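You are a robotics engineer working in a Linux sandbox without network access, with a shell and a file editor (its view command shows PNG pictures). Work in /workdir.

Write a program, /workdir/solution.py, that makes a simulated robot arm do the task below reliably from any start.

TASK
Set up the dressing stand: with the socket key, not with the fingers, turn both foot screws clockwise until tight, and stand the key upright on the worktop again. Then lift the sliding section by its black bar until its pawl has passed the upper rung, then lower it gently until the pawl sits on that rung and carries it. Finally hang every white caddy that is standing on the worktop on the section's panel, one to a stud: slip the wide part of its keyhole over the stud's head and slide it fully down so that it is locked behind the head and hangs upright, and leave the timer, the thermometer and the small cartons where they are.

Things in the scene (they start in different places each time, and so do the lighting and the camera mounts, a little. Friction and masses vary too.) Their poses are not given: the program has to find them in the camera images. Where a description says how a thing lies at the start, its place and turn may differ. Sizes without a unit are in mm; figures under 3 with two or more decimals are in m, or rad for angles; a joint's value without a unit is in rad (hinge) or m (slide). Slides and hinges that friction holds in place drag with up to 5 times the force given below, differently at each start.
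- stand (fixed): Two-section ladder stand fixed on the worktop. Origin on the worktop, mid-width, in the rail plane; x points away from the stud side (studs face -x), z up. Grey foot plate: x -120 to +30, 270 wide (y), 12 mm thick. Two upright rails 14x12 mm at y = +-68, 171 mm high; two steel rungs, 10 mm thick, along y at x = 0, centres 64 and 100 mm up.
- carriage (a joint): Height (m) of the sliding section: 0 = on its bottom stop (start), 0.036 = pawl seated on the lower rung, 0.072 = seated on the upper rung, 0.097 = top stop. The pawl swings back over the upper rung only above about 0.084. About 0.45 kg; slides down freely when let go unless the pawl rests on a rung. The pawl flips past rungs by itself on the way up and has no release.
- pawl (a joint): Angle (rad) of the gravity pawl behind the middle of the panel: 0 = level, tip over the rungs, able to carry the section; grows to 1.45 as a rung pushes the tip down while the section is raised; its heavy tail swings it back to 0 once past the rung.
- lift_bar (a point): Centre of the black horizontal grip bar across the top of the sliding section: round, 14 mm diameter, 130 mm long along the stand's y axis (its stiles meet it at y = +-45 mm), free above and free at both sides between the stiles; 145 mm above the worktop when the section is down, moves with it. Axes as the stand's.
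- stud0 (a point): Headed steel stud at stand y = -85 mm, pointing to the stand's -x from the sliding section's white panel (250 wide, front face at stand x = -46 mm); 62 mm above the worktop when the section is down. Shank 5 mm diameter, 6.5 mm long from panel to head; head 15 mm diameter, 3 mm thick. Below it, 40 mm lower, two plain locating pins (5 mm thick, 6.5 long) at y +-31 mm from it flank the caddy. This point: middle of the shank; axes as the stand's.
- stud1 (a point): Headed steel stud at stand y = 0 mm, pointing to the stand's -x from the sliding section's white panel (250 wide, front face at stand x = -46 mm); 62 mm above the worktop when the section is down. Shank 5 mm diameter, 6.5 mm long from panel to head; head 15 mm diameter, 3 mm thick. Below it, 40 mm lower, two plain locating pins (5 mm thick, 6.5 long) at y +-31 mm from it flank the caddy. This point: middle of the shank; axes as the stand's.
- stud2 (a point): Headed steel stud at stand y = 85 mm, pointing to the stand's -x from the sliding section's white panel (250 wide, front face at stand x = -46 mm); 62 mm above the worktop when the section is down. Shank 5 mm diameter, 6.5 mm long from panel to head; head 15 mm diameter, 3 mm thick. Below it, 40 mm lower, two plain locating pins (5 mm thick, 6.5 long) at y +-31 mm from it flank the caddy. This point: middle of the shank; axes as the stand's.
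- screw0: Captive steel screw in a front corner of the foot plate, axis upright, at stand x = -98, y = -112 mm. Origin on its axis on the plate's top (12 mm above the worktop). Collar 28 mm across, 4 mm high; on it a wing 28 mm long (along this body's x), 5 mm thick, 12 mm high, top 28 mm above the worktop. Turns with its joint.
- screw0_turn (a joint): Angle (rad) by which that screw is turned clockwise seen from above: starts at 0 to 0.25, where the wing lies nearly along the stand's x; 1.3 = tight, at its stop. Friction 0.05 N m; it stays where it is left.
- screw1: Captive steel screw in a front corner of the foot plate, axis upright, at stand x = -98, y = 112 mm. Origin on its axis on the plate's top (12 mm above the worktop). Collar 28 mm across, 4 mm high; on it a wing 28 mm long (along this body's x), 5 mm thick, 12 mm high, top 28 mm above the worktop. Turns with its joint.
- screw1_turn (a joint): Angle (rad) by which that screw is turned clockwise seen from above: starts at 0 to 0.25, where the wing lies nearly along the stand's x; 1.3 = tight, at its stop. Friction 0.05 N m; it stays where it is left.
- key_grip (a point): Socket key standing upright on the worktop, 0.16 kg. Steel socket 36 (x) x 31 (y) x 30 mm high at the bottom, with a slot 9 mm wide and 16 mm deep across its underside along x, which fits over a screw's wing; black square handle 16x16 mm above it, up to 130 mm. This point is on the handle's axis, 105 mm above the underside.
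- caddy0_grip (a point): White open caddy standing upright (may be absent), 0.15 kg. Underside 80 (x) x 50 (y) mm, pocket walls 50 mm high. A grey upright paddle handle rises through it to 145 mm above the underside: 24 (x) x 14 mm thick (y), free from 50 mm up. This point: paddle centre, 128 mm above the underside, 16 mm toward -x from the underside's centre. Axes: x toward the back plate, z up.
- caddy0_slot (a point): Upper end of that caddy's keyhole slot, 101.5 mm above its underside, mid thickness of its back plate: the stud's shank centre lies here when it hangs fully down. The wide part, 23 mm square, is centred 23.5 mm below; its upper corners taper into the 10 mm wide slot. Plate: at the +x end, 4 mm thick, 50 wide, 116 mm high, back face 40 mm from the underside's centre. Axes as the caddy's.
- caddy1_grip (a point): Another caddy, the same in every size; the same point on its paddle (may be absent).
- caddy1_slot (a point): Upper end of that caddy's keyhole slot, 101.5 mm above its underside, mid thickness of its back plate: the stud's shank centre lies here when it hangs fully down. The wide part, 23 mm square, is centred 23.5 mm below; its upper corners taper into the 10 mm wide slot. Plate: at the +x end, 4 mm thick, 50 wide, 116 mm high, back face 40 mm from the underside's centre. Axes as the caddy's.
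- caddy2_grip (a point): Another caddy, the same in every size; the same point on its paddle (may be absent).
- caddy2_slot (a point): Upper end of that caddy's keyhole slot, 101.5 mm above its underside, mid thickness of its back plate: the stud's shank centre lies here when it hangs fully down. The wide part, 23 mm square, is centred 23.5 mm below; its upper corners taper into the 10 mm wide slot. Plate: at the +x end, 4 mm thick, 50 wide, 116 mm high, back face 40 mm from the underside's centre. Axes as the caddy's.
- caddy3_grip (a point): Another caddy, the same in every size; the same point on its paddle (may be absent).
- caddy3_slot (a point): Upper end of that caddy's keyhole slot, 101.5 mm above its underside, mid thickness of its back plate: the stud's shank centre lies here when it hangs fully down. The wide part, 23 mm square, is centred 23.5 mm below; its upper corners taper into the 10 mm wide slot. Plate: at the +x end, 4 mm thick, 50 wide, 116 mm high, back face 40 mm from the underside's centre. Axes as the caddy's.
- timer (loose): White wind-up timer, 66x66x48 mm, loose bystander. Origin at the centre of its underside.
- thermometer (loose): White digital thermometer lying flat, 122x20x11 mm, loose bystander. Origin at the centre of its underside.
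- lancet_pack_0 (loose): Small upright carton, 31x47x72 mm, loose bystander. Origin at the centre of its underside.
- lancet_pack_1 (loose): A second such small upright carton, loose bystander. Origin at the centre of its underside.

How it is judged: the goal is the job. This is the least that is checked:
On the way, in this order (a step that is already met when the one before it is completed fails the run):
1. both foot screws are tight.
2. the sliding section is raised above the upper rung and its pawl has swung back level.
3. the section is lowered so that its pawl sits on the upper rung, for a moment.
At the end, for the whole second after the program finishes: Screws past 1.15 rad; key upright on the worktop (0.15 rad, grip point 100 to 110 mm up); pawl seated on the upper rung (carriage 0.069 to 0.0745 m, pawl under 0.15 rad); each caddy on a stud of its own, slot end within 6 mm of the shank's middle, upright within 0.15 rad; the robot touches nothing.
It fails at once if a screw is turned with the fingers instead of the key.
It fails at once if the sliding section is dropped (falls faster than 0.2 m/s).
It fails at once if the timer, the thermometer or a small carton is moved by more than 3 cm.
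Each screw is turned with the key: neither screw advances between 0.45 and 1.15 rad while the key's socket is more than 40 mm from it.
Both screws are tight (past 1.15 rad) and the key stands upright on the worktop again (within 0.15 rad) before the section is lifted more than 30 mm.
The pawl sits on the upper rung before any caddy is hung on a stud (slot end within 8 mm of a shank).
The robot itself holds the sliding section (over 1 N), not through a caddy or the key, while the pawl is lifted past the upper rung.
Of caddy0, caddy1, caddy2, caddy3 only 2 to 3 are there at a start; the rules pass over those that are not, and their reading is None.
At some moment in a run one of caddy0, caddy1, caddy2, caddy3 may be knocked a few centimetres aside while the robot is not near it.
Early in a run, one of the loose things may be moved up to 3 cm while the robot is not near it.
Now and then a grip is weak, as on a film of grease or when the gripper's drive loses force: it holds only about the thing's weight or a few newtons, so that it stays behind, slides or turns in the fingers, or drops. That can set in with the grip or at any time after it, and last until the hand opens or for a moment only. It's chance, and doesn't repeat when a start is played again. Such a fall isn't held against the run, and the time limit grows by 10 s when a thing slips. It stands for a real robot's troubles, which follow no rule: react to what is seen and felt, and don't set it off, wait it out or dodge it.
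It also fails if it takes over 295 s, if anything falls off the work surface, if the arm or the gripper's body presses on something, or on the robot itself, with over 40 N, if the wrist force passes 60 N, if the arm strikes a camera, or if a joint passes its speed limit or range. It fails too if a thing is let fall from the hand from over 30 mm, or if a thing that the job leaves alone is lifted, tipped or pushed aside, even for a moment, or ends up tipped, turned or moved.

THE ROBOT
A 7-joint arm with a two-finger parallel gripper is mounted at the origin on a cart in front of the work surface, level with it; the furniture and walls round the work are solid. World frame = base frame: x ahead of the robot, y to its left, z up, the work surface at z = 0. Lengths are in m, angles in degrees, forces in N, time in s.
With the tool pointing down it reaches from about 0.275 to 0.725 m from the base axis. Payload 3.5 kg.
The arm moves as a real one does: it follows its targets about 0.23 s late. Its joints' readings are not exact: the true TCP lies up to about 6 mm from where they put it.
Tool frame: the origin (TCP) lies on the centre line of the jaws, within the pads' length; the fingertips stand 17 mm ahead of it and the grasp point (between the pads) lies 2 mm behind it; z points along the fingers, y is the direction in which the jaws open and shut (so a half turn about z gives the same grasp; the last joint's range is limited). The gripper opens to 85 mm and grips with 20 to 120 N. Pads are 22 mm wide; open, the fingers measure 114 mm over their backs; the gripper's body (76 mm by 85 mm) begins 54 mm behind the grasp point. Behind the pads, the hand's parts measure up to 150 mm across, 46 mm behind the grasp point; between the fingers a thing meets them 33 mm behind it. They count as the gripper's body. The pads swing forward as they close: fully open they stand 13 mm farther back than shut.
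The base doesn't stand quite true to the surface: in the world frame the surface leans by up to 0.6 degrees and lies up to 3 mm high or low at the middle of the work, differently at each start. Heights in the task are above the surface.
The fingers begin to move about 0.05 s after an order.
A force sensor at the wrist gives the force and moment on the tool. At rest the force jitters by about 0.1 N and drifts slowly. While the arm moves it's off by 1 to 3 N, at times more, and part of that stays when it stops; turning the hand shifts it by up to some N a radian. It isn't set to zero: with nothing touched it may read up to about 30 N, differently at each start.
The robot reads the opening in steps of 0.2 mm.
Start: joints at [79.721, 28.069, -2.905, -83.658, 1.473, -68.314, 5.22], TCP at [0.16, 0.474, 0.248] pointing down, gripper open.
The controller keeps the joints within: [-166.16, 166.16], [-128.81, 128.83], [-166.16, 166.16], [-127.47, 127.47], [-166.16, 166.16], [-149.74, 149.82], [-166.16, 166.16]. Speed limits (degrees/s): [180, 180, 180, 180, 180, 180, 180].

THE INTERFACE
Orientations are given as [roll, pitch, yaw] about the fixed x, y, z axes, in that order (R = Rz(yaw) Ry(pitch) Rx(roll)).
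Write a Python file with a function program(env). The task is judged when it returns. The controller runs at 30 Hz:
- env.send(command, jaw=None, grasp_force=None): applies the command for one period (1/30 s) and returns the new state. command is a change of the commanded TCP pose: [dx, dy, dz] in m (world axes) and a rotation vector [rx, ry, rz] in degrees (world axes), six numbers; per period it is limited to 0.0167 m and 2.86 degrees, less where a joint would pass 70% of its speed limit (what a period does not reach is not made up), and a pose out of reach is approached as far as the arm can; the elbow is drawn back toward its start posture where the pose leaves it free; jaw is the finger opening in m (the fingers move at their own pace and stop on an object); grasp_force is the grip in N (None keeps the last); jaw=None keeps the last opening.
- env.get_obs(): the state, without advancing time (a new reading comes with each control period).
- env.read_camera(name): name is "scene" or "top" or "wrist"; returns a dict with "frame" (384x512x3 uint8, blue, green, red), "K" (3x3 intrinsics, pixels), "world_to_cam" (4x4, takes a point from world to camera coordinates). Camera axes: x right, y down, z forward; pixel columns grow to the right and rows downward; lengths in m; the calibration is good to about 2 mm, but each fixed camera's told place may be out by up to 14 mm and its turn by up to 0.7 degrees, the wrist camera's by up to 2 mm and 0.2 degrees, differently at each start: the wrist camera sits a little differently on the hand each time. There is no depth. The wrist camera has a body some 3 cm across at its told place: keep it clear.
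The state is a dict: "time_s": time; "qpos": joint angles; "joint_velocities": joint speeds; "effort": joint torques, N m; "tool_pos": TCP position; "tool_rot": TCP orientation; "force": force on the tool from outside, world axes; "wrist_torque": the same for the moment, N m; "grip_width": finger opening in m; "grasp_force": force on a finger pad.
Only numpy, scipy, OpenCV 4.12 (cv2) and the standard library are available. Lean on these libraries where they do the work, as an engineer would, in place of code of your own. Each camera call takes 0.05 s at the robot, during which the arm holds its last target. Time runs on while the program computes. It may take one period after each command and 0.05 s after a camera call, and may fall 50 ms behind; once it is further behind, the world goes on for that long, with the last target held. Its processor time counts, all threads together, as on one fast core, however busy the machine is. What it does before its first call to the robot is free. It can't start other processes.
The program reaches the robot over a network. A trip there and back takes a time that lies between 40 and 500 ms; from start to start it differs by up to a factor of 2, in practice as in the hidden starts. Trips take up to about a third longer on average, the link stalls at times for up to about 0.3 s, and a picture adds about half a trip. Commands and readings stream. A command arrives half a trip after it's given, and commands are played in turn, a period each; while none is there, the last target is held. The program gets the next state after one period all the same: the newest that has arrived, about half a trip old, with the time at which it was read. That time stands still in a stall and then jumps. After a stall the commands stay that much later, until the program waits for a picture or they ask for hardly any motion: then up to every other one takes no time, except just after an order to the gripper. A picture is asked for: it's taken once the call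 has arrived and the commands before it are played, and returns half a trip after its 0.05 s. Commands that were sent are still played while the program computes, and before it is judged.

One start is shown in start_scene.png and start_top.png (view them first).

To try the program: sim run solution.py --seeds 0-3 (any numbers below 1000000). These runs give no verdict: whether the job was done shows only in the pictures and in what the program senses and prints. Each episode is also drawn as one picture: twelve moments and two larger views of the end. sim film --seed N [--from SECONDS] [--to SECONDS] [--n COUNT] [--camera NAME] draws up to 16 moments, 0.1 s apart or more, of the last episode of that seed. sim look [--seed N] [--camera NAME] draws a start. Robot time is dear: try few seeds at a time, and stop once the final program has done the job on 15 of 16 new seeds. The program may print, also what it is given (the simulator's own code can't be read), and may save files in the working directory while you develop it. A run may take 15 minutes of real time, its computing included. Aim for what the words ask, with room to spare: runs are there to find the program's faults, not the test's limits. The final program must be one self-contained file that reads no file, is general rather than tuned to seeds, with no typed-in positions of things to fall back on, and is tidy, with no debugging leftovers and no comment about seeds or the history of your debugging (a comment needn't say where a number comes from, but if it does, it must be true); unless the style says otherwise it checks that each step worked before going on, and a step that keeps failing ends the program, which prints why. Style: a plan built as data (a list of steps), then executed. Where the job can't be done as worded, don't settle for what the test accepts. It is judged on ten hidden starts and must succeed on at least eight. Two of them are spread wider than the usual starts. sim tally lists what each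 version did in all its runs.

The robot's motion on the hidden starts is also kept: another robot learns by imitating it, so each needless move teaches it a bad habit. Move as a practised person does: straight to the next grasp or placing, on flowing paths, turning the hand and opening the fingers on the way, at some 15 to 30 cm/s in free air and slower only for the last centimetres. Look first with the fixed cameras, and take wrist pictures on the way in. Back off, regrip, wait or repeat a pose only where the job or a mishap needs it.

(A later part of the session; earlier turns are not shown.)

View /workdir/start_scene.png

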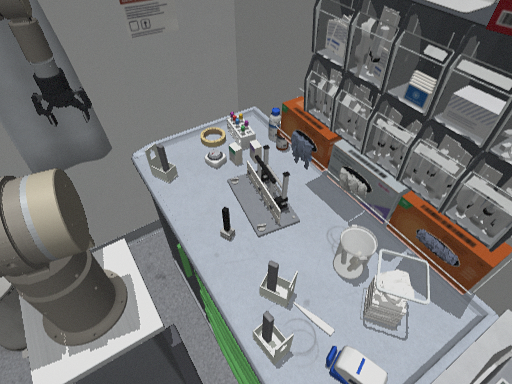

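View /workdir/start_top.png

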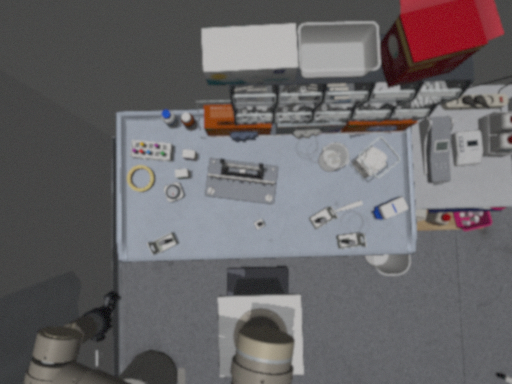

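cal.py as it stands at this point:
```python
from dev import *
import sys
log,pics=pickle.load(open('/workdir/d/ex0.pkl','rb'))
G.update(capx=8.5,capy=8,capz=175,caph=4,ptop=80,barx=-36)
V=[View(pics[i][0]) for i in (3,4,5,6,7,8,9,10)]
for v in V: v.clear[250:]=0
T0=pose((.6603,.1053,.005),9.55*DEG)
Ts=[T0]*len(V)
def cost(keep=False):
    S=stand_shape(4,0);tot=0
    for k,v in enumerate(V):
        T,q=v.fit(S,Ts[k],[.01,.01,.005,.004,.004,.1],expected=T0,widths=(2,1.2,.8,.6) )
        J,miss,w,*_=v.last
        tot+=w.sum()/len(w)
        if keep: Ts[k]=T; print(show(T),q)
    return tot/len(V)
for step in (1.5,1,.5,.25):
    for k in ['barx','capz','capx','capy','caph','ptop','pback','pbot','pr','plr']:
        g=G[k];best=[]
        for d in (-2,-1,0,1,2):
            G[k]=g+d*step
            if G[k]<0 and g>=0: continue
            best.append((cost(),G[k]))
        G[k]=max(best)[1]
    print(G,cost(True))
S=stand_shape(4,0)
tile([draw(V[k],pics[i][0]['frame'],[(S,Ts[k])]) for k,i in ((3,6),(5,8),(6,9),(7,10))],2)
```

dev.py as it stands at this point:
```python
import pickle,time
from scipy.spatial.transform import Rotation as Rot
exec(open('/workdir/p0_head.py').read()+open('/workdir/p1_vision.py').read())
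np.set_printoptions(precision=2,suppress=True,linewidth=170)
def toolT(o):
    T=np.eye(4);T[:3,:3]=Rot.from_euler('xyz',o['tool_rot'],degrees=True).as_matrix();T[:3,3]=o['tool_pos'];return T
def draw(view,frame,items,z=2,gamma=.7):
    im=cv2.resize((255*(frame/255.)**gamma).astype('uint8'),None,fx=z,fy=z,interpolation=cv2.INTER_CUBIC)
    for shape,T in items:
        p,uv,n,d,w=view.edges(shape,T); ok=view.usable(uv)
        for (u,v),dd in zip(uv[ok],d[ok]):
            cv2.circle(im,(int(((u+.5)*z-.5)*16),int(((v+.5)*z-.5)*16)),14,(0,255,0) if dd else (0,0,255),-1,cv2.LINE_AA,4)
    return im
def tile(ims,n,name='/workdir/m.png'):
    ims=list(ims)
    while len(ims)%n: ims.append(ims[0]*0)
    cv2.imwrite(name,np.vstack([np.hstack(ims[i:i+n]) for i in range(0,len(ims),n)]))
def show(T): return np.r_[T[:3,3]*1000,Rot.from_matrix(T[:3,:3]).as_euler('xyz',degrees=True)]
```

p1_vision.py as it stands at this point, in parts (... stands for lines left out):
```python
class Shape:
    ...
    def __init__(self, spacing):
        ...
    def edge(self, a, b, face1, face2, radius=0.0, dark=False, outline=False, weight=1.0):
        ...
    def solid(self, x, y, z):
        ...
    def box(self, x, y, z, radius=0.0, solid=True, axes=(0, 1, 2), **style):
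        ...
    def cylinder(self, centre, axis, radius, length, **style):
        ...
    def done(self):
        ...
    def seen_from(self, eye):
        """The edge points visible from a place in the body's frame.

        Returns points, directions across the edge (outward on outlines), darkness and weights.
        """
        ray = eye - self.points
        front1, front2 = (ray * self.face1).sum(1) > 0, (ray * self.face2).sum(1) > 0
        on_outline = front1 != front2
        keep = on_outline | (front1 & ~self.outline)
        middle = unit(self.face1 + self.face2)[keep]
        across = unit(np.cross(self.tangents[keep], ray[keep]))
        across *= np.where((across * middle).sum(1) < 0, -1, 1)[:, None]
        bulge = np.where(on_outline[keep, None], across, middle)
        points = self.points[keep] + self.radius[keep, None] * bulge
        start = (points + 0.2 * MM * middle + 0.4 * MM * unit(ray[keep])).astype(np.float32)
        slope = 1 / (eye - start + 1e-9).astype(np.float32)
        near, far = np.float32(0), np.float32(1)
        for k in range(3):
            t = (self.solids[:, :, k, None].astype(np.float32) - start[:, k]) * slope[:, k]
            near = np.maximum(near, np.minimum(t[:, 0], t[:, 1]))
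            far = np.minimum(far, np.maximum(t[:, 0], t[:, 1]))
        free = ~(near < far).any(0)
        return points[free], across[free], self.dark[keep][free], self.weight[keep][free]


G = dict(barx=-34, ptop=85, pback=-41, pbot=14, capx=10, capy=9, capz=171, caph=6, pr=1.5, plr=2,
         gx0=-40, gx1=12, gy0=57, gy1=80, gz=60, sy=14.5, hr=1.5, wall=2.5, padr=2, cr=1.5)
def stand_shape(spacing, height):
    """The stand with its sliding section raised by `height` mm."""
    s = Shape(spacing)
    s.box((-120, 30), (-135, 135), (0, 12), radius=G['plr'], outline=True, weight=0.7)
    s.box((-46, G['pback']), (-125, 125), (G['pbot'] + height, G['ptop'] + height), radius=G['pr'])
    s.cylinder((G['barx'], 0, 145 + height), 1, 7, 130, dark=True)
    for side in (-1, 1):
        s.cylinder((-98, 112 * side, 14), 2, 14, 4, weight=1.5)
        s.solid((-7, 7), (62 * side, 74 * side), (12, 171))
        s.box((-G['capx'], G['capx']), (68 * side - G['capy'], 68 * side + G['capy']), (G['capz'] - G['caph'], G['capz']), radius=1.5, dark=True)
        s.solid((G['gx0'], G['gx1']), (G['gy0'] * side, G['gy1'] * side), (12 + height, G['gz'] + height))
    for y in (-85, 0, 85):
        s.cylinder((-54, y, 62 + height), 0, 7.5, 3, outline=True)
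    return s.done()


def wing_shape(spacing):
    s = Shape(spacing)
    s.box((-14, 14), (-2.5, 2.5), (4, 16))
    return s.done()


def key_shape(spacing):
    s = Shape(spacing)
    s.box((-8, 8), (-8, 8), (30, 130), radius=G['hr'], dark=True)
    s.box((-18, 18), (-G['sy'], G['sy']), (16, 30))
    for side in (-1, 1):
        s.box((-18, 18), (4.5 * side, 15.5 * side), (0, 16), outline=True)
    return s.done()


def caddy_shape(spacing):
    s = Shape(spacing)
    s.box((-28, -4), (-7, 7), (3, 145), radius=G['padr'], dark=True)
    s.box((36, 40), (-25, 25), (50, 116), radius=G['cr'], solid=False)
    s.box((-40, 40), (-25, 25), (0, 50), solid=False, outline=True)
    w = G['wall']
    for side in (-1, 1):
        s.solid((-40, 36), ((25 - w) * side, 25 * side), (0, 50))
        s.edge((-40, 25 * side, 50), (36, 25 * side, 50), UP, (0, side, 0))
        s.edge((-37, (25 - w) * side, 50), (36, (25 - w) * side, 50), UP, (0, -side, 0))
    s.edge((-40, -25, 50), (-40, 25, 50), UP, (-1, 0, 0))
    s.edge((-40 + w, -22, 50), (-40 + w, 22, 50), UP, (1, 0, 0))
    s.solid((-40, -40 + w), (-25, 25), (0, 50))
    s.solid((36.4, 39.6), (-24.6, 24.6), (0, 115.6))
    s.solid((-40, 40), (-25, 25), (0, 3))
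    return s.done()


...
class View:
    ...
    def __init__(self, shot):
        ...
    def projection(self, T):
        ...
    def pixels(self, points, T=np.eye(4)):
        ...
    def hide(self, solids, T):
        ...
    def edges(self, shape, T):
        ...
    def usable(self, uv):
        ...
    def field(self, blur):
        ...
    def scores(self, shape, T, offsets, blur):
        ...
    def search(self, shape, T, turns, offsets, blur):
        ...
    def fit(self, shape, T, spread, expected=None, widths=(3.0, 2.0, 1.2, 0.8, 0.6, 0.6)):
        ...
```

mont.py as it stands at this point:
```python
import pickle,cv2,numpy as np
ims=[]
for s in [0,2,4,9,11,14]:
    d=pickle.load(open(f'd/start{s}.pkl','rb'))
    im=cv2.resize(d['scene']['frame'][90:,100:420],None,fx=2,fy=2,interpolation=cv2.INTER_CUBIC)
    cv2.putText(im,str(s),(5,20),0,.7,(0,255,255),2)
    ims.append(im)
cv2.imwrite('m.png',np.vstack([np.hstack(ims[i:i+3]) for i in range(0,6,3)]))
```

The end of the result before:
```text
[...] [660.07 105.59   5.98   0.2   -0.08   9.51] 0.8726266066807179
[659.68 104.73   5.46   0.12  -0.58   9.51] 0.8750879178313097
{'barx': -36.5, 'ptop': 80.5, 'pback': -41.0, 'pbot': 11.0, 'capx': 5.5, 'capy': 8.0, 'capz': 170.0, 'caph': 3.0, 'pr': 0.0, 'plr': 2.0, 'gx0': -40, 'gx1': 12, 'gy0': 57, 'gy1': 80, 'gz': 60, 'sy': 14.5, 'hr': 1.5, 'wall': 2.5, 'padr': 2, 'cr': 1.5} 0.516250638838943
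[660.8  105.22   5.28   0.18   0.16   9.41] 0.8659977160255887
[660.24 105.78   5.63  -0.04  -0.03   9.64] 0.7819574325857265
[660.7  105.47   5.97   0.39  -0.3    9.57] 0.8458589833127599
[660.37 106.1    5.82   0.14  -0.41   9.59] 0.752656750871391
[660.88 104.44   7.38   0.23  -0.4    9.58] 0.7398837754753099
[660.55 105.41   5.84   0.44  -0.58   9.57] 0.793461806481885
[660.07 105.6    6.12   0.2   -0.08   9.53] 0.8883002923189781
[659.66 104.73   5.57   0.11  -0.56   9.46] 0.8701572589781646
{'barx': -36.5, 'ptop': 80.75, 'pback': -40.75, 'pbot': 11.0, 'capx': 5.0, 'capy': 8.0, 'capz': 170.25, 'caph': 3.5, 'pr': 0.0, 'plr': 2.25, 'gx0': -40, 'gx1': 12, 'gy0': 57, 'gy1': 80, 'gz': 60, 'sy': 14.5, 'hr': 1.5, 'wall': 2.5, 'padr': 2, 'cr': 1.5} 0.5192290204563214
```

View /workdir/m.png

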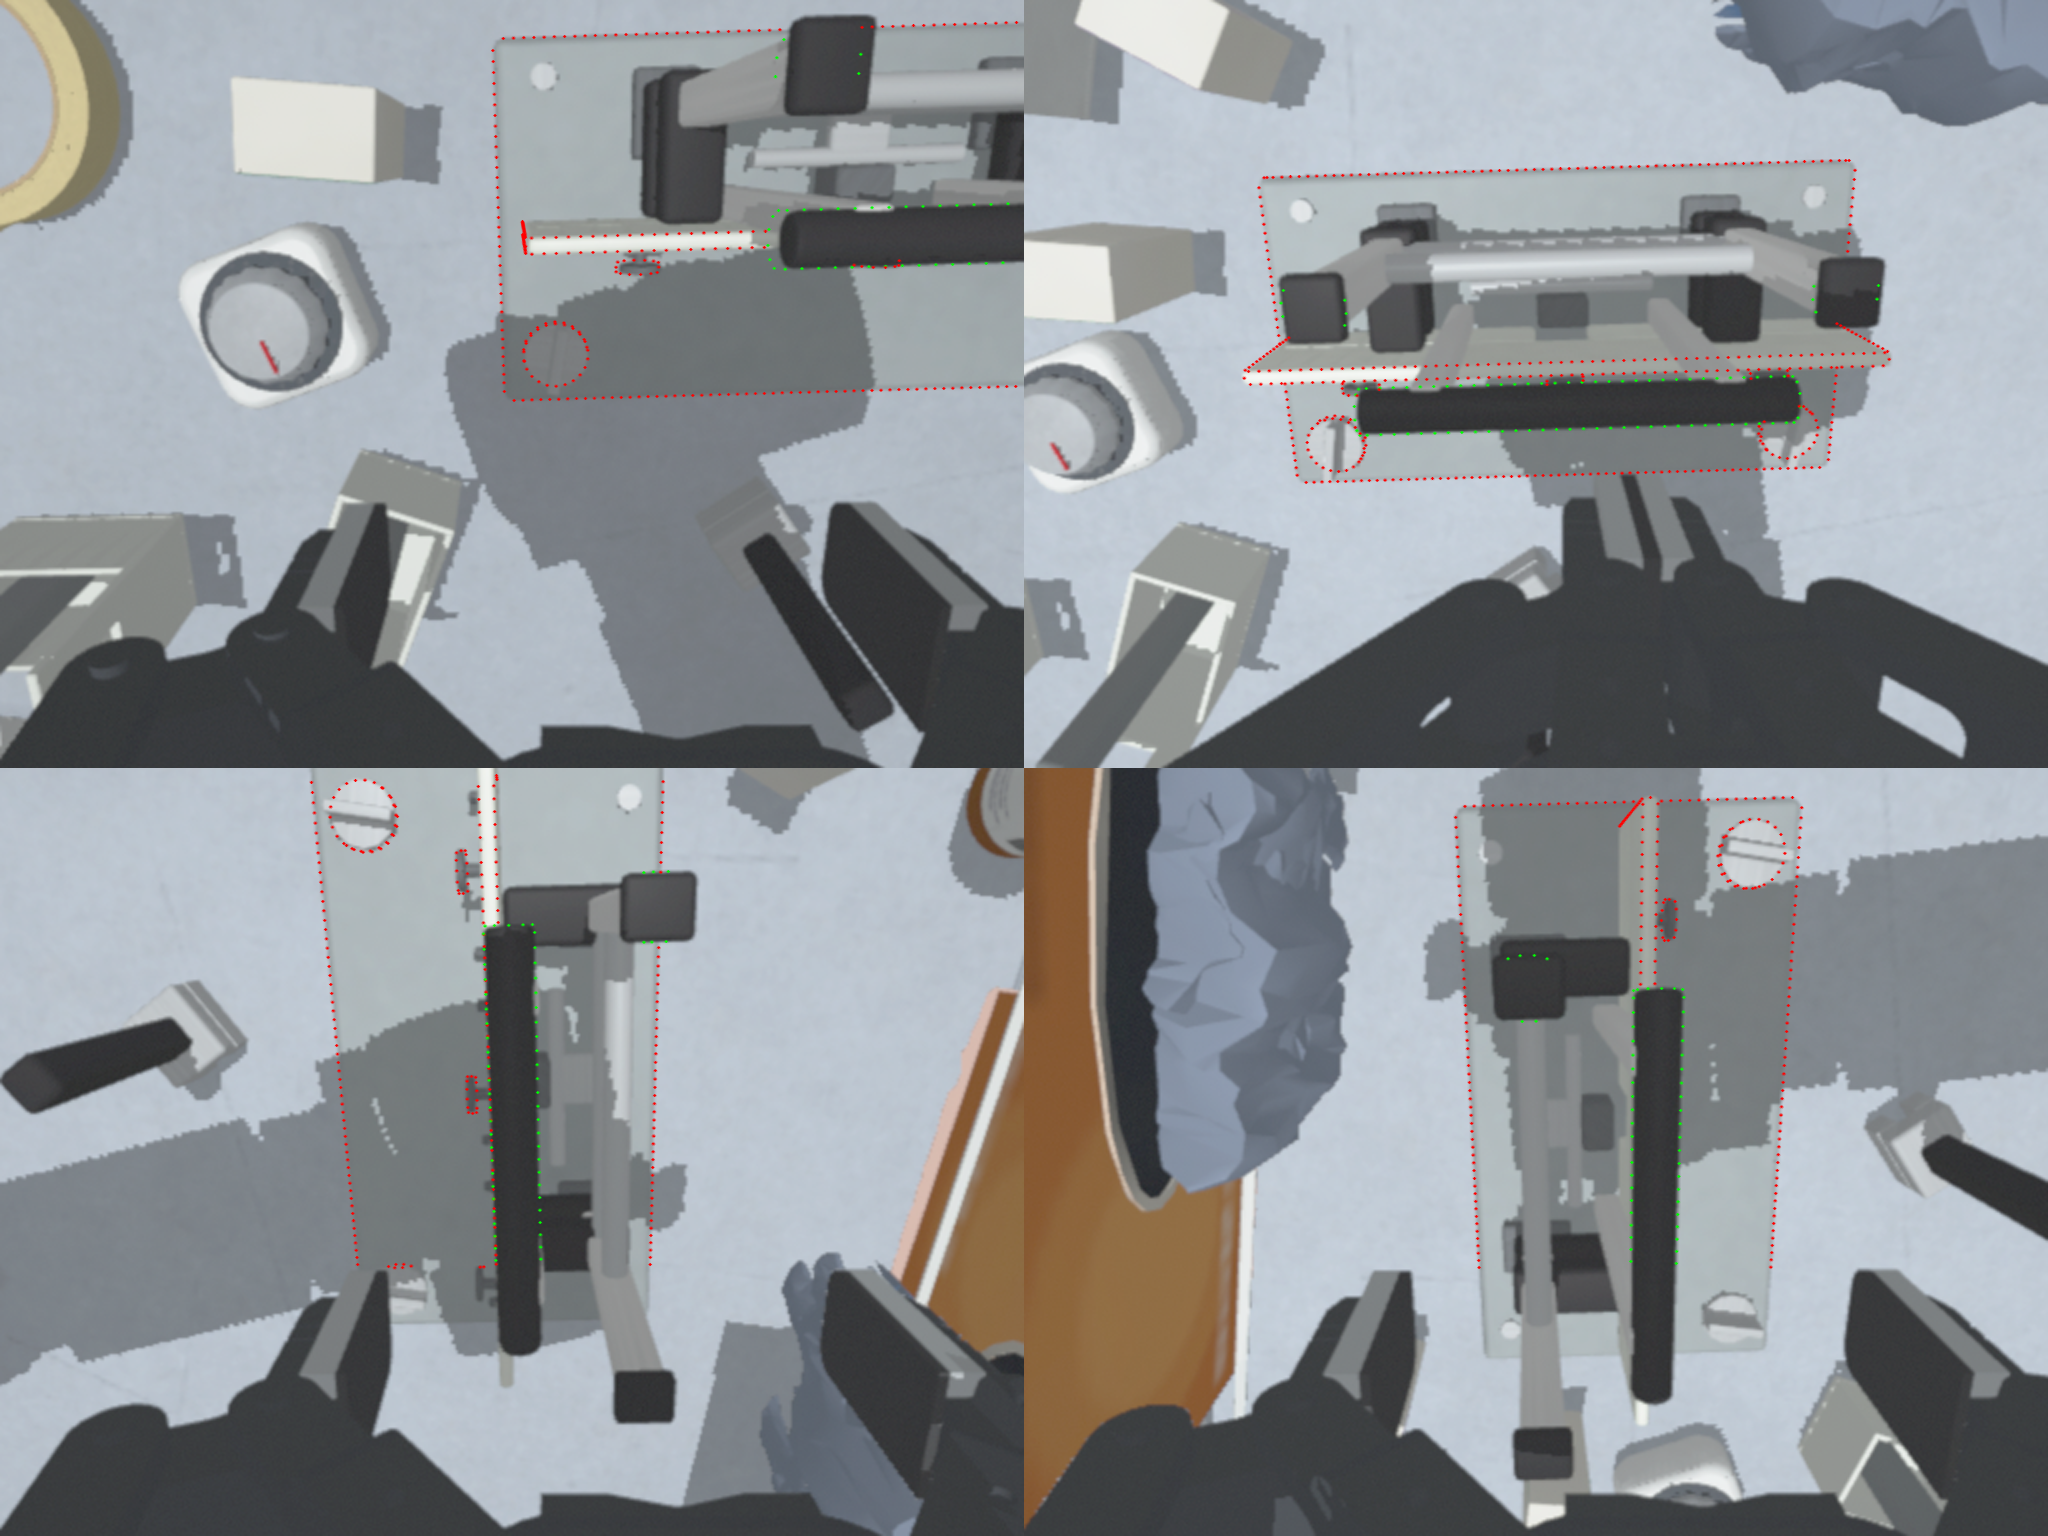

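```bash
cd /workdir; cat > cal.py <<'E'
from dev import *
from scipy.optimize import least_squares
log,pics=pickle.load(open('/workdir/d/ex0.pkl','rb'))
T0=pose((.6603,.1055,.0058),9.55*DEG)
obs=[(6,1,830,65),(8,1,1314-1024,308),(8,-1,1850-1024,292),(9,1,659,906-768),(10,-1,1529-1024,987-768),(9,-1,645,1396-768),(10,1,1543-1024,1454-768)]
V={i:View(pics[i][0]) for i in range(15)}
def r(p): return np.concatenate([V[i].pixels([[p[0],s*p[1],p[2]]],T0)[0]-(np.array([u,v])+.5)/2+.5 for i,s,u,v in obs])
s=least_squares(r,[0,.068,.17]);print(s.x*1000,s.fun)
for v in V.values(): v.clear[250:]=0
V[7].clear[250:300,:170]=1;V[5].clear[250:320,200:400]=1
K=key_shape(2);Kc=key_shape(6);ims=[]
for i in (3,4,5,7,9,10):
    v=V[i]
    T,sc=v.search(Kc,pose((.47,.09,0.005),0),np.arange(0,180,6)*DEG,grid(.03,.002),1.5)
    T,q=v.fit(K,T,[.02,.02,.002,.003,.003,.1]);print(i,show(T),sc,q)
    u=(v.pixels([[0,0,.05]],T)[0]*4).astype(int).clip(256,[2048-256,1536-256])
    ims.append(draw(v,pics[i][0]['frame'],[(K,T)],4)[u[1]-256:u[1]+256,u[0]-256:u[0]+256])
C=caddy_shape(3);Cc=caddy_shape(10)
for i,p in ((12,(.48,-.35)),(13,(.48,-.35)),(14,(.48,-.35)),(3,(.44,.27)),(0,(.41,.41)),(2,(.41,.41))):
    v=V[i];v.clear[:]=1;v.fields={}
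    T,sc=v.search(Cc,pose((*p,0.005),0),np.arange(0,360,8)*DEG,grid(.04,.004),2.5)
    T,q=v.fit(C,T,[.02,.02,.003,.003,.003,.1]);print(i,show(T),sc,q)
    u=(v.pixels([[0,0,.07]],T)[0]*3).astype(int).clip(256,[1536-256,1152-256])
    ims.append(draw(v,pics[i][0]['frame'],[(C,T)],3)[u[1]-256:u[1]+256,u[0]-256:u[0]+256])
tile(ims,4)
E
python3 cal.py
```

View /workdir/m.png

```text
[ -1.51  67.52 170.88] [-2.55  0.49 -3.22  0.65 -3.98  1.24 -1.44  0.35 -2.67  4.15 -0.5   0.87 -2.27  2.13]
3 [471.81  95.14   4.34  -0.05  -0.1  127.81] 0.60903794 0.5790678008395627
4 [470.47  94.24   2.75  -0.07  -0.17 125.78] 0.6036694 0.5508813691298685
5 [471.93  95.42   4.97  -0.05   0.01 133.88] 0.5556358 0.5479519902912092
7 [471.57  94.21   5.03  -0.05  -0.02 137.31] 0.5207232 0.6187778413295746
9 [470.75  96.     4.22  -0.04  -0.01 133.67] 0.73244727 0.6155693764738042
10 [471.04  95.23   5.02   0.02   0.   133.9 ] 0.5488744 0.6534269694162875
12 [ 482.24 -341.93    3.47    0.27    0.04  -80.9 ] 0.70961046 0.8275951501966461
13 [ 483.28 -341.11    3.51    0.02    0.08  -81.31] 0.7687733 0.7398042898182864
14 [ 482.9  -340.52    3.79    0.22    0.09  -80.89] 0.7191898 0.6515852028832069
3 [440.48 266.24   7.42  -0.18   0.13 167.69] 0.85875005 0.7389430792462053
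0 [407.49 401.4   10.62   0.02   0.09 -81.42] 0.4244228 0.7374055544131024
2 [407.84 401.89   5.4    0.03   0.14 -81.18] 0.5615385 0.6671644184538446
```

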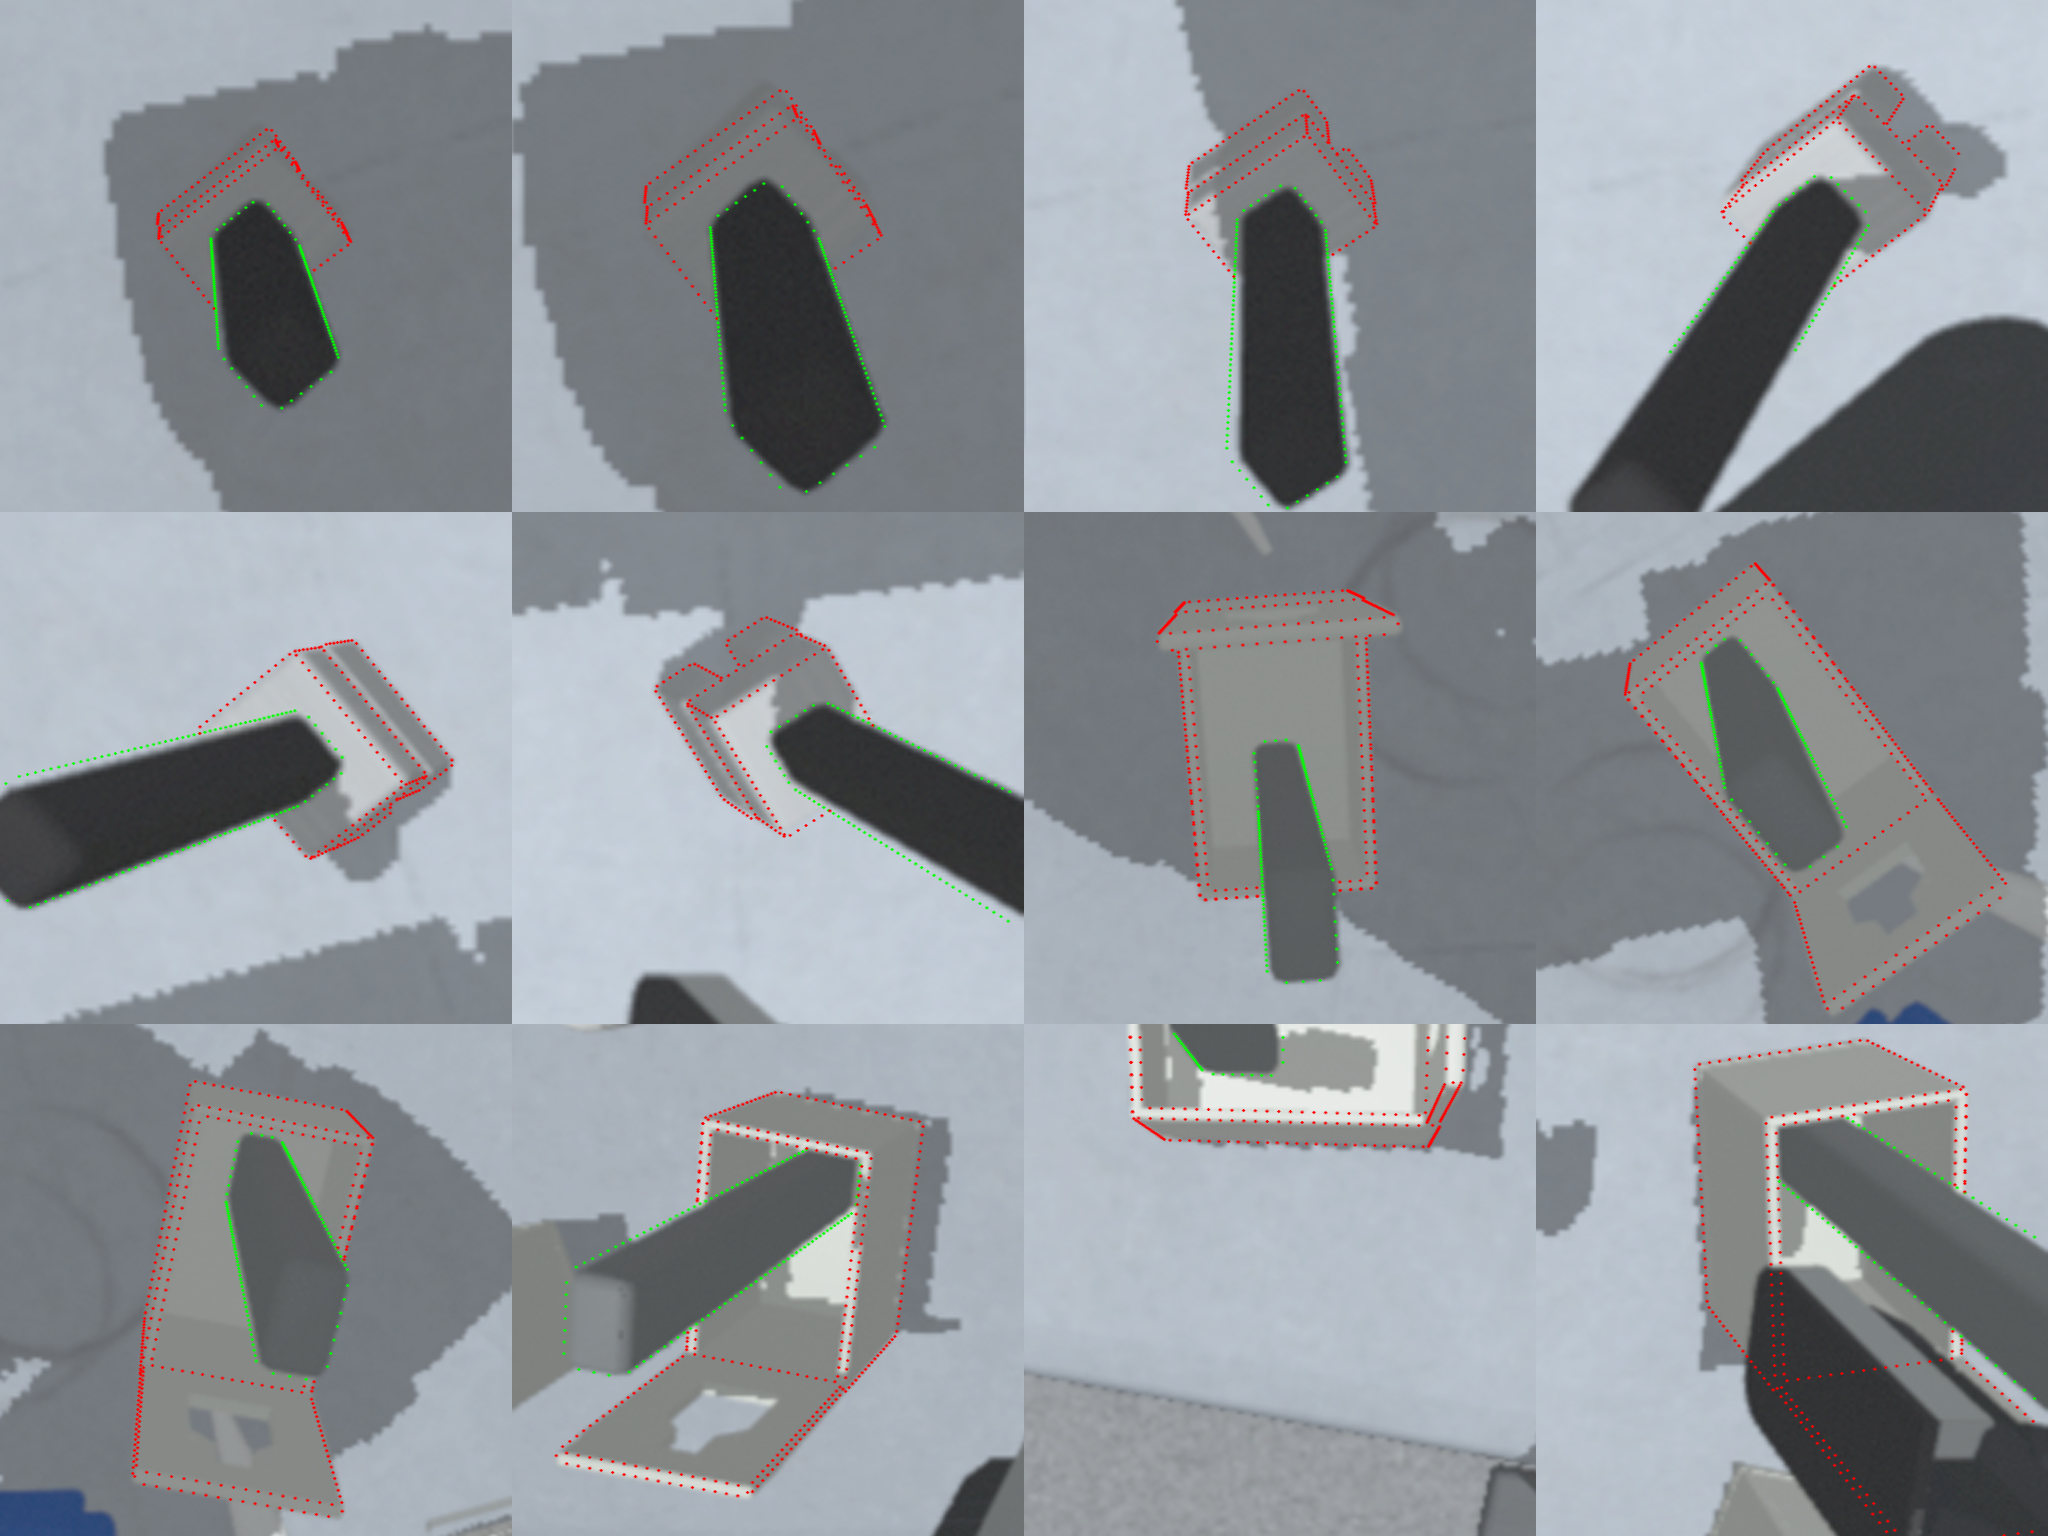

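```bash
cd /workdir; python3 - <<'E'
s=open('p1_vision.py').read()
s=s.replace("""        across = unit(np.cross(self.tangents[keep], ray[keep]))
""","""        across = np.cross(self.tangents[keep], unit(ray[keep]))
        weight = self.weight[keep] * np.linalg.norm(across, axis=1)
        across = unit(across)
""").replace("self.weight[keep][free]","weight[free]").replace("(12, 171))","(12, 164))")
s=s.replace("""    s.box((36, 40), (-25, 25), (50, 116), radius=G['cr'], solid=False)
    s.box((-40, 40), (-25, 25), (0, 50), solid=False, outline=True)
    w = G['wall']
    for side in (-1, 1):
""","""    s.box((36, 40), (-25, 25), (0, 116), radius=G['cr'], solid=False)
    w = G['wall']
    s.edge((-40, -25, 0), (-40, 25, 0), -UP, (-1, 0, 0), outline=True)
    for side in (-1, 1):
        s.edge((-40, 25 * side, 0), (36, 25 * side, 0), -UP, (0, side, 0), outline=True)
        s.edge((-40, 25 * side, 0), (-40, 25 * side, 50), (-1, 0, 0), (0, side, 0))
""")
s=s.replace("def key_shape","""def pad_shape(spacing):
    \"\"\"The finger pads of the wide-open gripper, in the tool frame.\"\"\"
    s = Shape(spacing)
    for side in (-1, 1):
        s.box((-11, 11), (G['pin'] * side, (G['pin'] + G['pth']) * side), (G['ptip'] - G['plen'], G['ptip']))
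        s.solid((-7, 7), (49 * side, 57 * side), (-40, 2))
    return s.done()


def key_shape""").replace("cr=1.5)","cr=1.5, pin=42.6, pth=7, ptip=4, plen=37.5)")
open('p1_vision.py','w').write(s)
E
cat > cal.py <<'E'
from dev import *
log,pics=pickle.load(open('/workdir/d/ex0.pkl','rb'))
V={i:View(pics[i][0]) for i in range(15)}
def tune(mk,items,keys,spread,steps=(.6,.3,.15)):
    Ts=[T for v,T in items]
    def cost(keep=False):
        S=mk();tot=0
        for k,(v,T0) in enumerate(items):
            T,q=v.fit(S,Ts[k],spread,expected=T0,widths=(2,1.2,.8,.6))
            J,miss,w,p,uv,n=v.last
            _,uv,_,_,wt=v.edges(S,T)
            tot+=w.sum()/wt[v.usable(uv)].sum()
            if keep: Ts[k]=T; print(show(T),round(q,2))
        return tot/len(items)
    for step in steps:
        for k in keys:
            g=G[k];best=[]
            for d in (-2,-1,0,1,2):
                G[k]=g+d*step
                if G[k]<0 and g>=0: continue
                best.append((cost(),G[k]))
            G[k]=max(best)[1]
    print({k:round(G[k],2) for k in keys},cost(True)); return Ts
if __name__=='__main__':
  for v in V.values(): v.clear[250:]=0
  G.update(capx=8,capy=8,capz=171,caph=4,ptop=80,barx=-36,pr=.5,pbot=13,hr=3)
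  tune(lambda:stand_shape(4,0),[(V[i],pose((.6603,.1053,.0055),9.55*DEG)) for i in (5,6,7,8,9,10)],['capx','capy','capz','barx','ptop','pback','pr','plr'],[.01,.01,.005,.008,.008,.1])
  V[7].clear[250:300,:170]=1;V[5].clear[250:320,200:400]=1
  tune(lambda:key_shape(2),[(V[i],pose((.4712,.095,.0045),133*DEG)) for i in (3,4,5,7,9,10)],['hr','sy'],[.01,.01,.002,.004,.004,.1])
  tune(lambda:caddy_shape(3),[(V[i],pose((.483,-.341,.0035),-81*DEG)) for i in (12,13,14)]+[(V[3],pose((.4405,.266,.007),167.7*DEG))],['wall','padr','cr'],[.01,.01,.003,.004,.004,.1])
  ims=[];P=pad_shape(2)
  for s in range(16):
    d=pickle.load(open(f'd/start{s}.pkl','rb'));c=d['wrist'];v=View(c);T0=toolT(d['obs'])
    T,sc=v.search(P,T0,[0],grid(.004,.0005),1)
    T,q=v.fit(P,T,[.002]*3+[.002]*3,expected=T0);print(show(np.linalg.inv(T0)@T),q)
    if s<4: ims.append(draw(v,c['frame'],[(P,T)],4,.5)[900:1400])
  tile(ims,1)
E
python3 cal.py
```

View /workdir/m.png

```text
[660.96 105.46   6.65   0.59  -0.48   9.54] 0.86
[660.38 106.1    5.74   0.71  -0.51   9.51] 0.78
[660.94 104.47   7.66   0.3   -0.51   9.6 ] 0.75
[660.73 105.35   6.21   0.6   -0.64   9.51] 0.77
[660.12 105.69   6.18   0.25  -0.18   9.51] 0.89
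[659.7  104.71   5.94   0.28  -0.68   9.51] 0.84
{'capx': 9.05, 'capy': 8.0, 'capz': 171.15, 'barx': -36.3, 'ptop': 81.8, 'pback': -40.4, 'pr': 1.1, 'plr': 2.45} 0.5876563307996269
[472.82  95.41   5.08  -0.16  -0.09 133.73] 0.61
[472.36  95.04   5.08  -0.2   -0.19 133.91] 0.6
[471.88  95.16   4.2   -0.19  -0.2  134.65] 0.71
[471.79  94.87   4.45  -0.2   -0.07 134.02] 0.8
[470.7   95.79   4.11  -0.14  -0.19 134.03] 0.81
[470.64  95.     3.39  -0.25  -0.13 134.71] 0.85
{'hr': 3.9, 'sy': 15.1} 0.49443792943061654
[ 482.28 -341.88    3.38    0.39   -0.11  -80.95] 0.84
[ 483.4  -340.84    3.77    0.24    0.12  -81.08] 0.73
[ 482.99 -340.42    3.06    0.1     0.08  -81.16] 0.75
[440.46 266.72   6.53  -0.42   0.22 168.  ] 0.83
{'wall': 2.65, 'padr': 3.35, 'cr': 0.0} 0.6452116429731811
[ 2.56  0.6  -1.17  0.   -0.01 -0.01] 0.37434539224529123
[ 3.02 -1.39 -0.52  0.01 -0.01 -0.  ] 0.33421647981515656
[ 0.08  0.73 -1.92 -0.   -0.01  0.02] 0.6631228377138194
[ 3.78 -0.07 -0.53  0.02 -0.   -0.01] 0.3220406922483763
[ 1.89  0.47 -0.61  0.01 -0.   -0.01] 0.5700748991102573
[ 2.66  1.05 -1.14 -0.01 -0.01 -0.02] 0.5730581066172453
[-2.19 -0.3   1.35 -0.01 -0.    0.01] 0.5156567832900124
[ 3.7  -0.68 -0.13  0.01 -0.01 -0.01] 0.3279110366751746
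[-0.07  0.73 -1.05  0.   -0.01  0.01] 0.46239750767923055
[ 2.56  0.55  0.1  -0.   -0.01  0.  ] 0.2772103089118807
[ 0.8  -0.78 -1.21  0.01  0.01 -0.  ] 0.4421962421618403
[ 0.08  1.   -1.52  0.    0.    0.01] 0.6433760491957357
[-1.49 -1.13  0.35 -0.01 -0.   -0.01] 0.4342202052027974
[-2.2  -0.04  0.8  -0.02  0.    0.  ] 0.3603521091815159
[ 2.89  0.36 -0.14  0.01 -0.01 -0.  ] 0.316581896961989
[-1.85 -2.71  0.98 -0.02 -0.    0.03] 0.434198961761654
```

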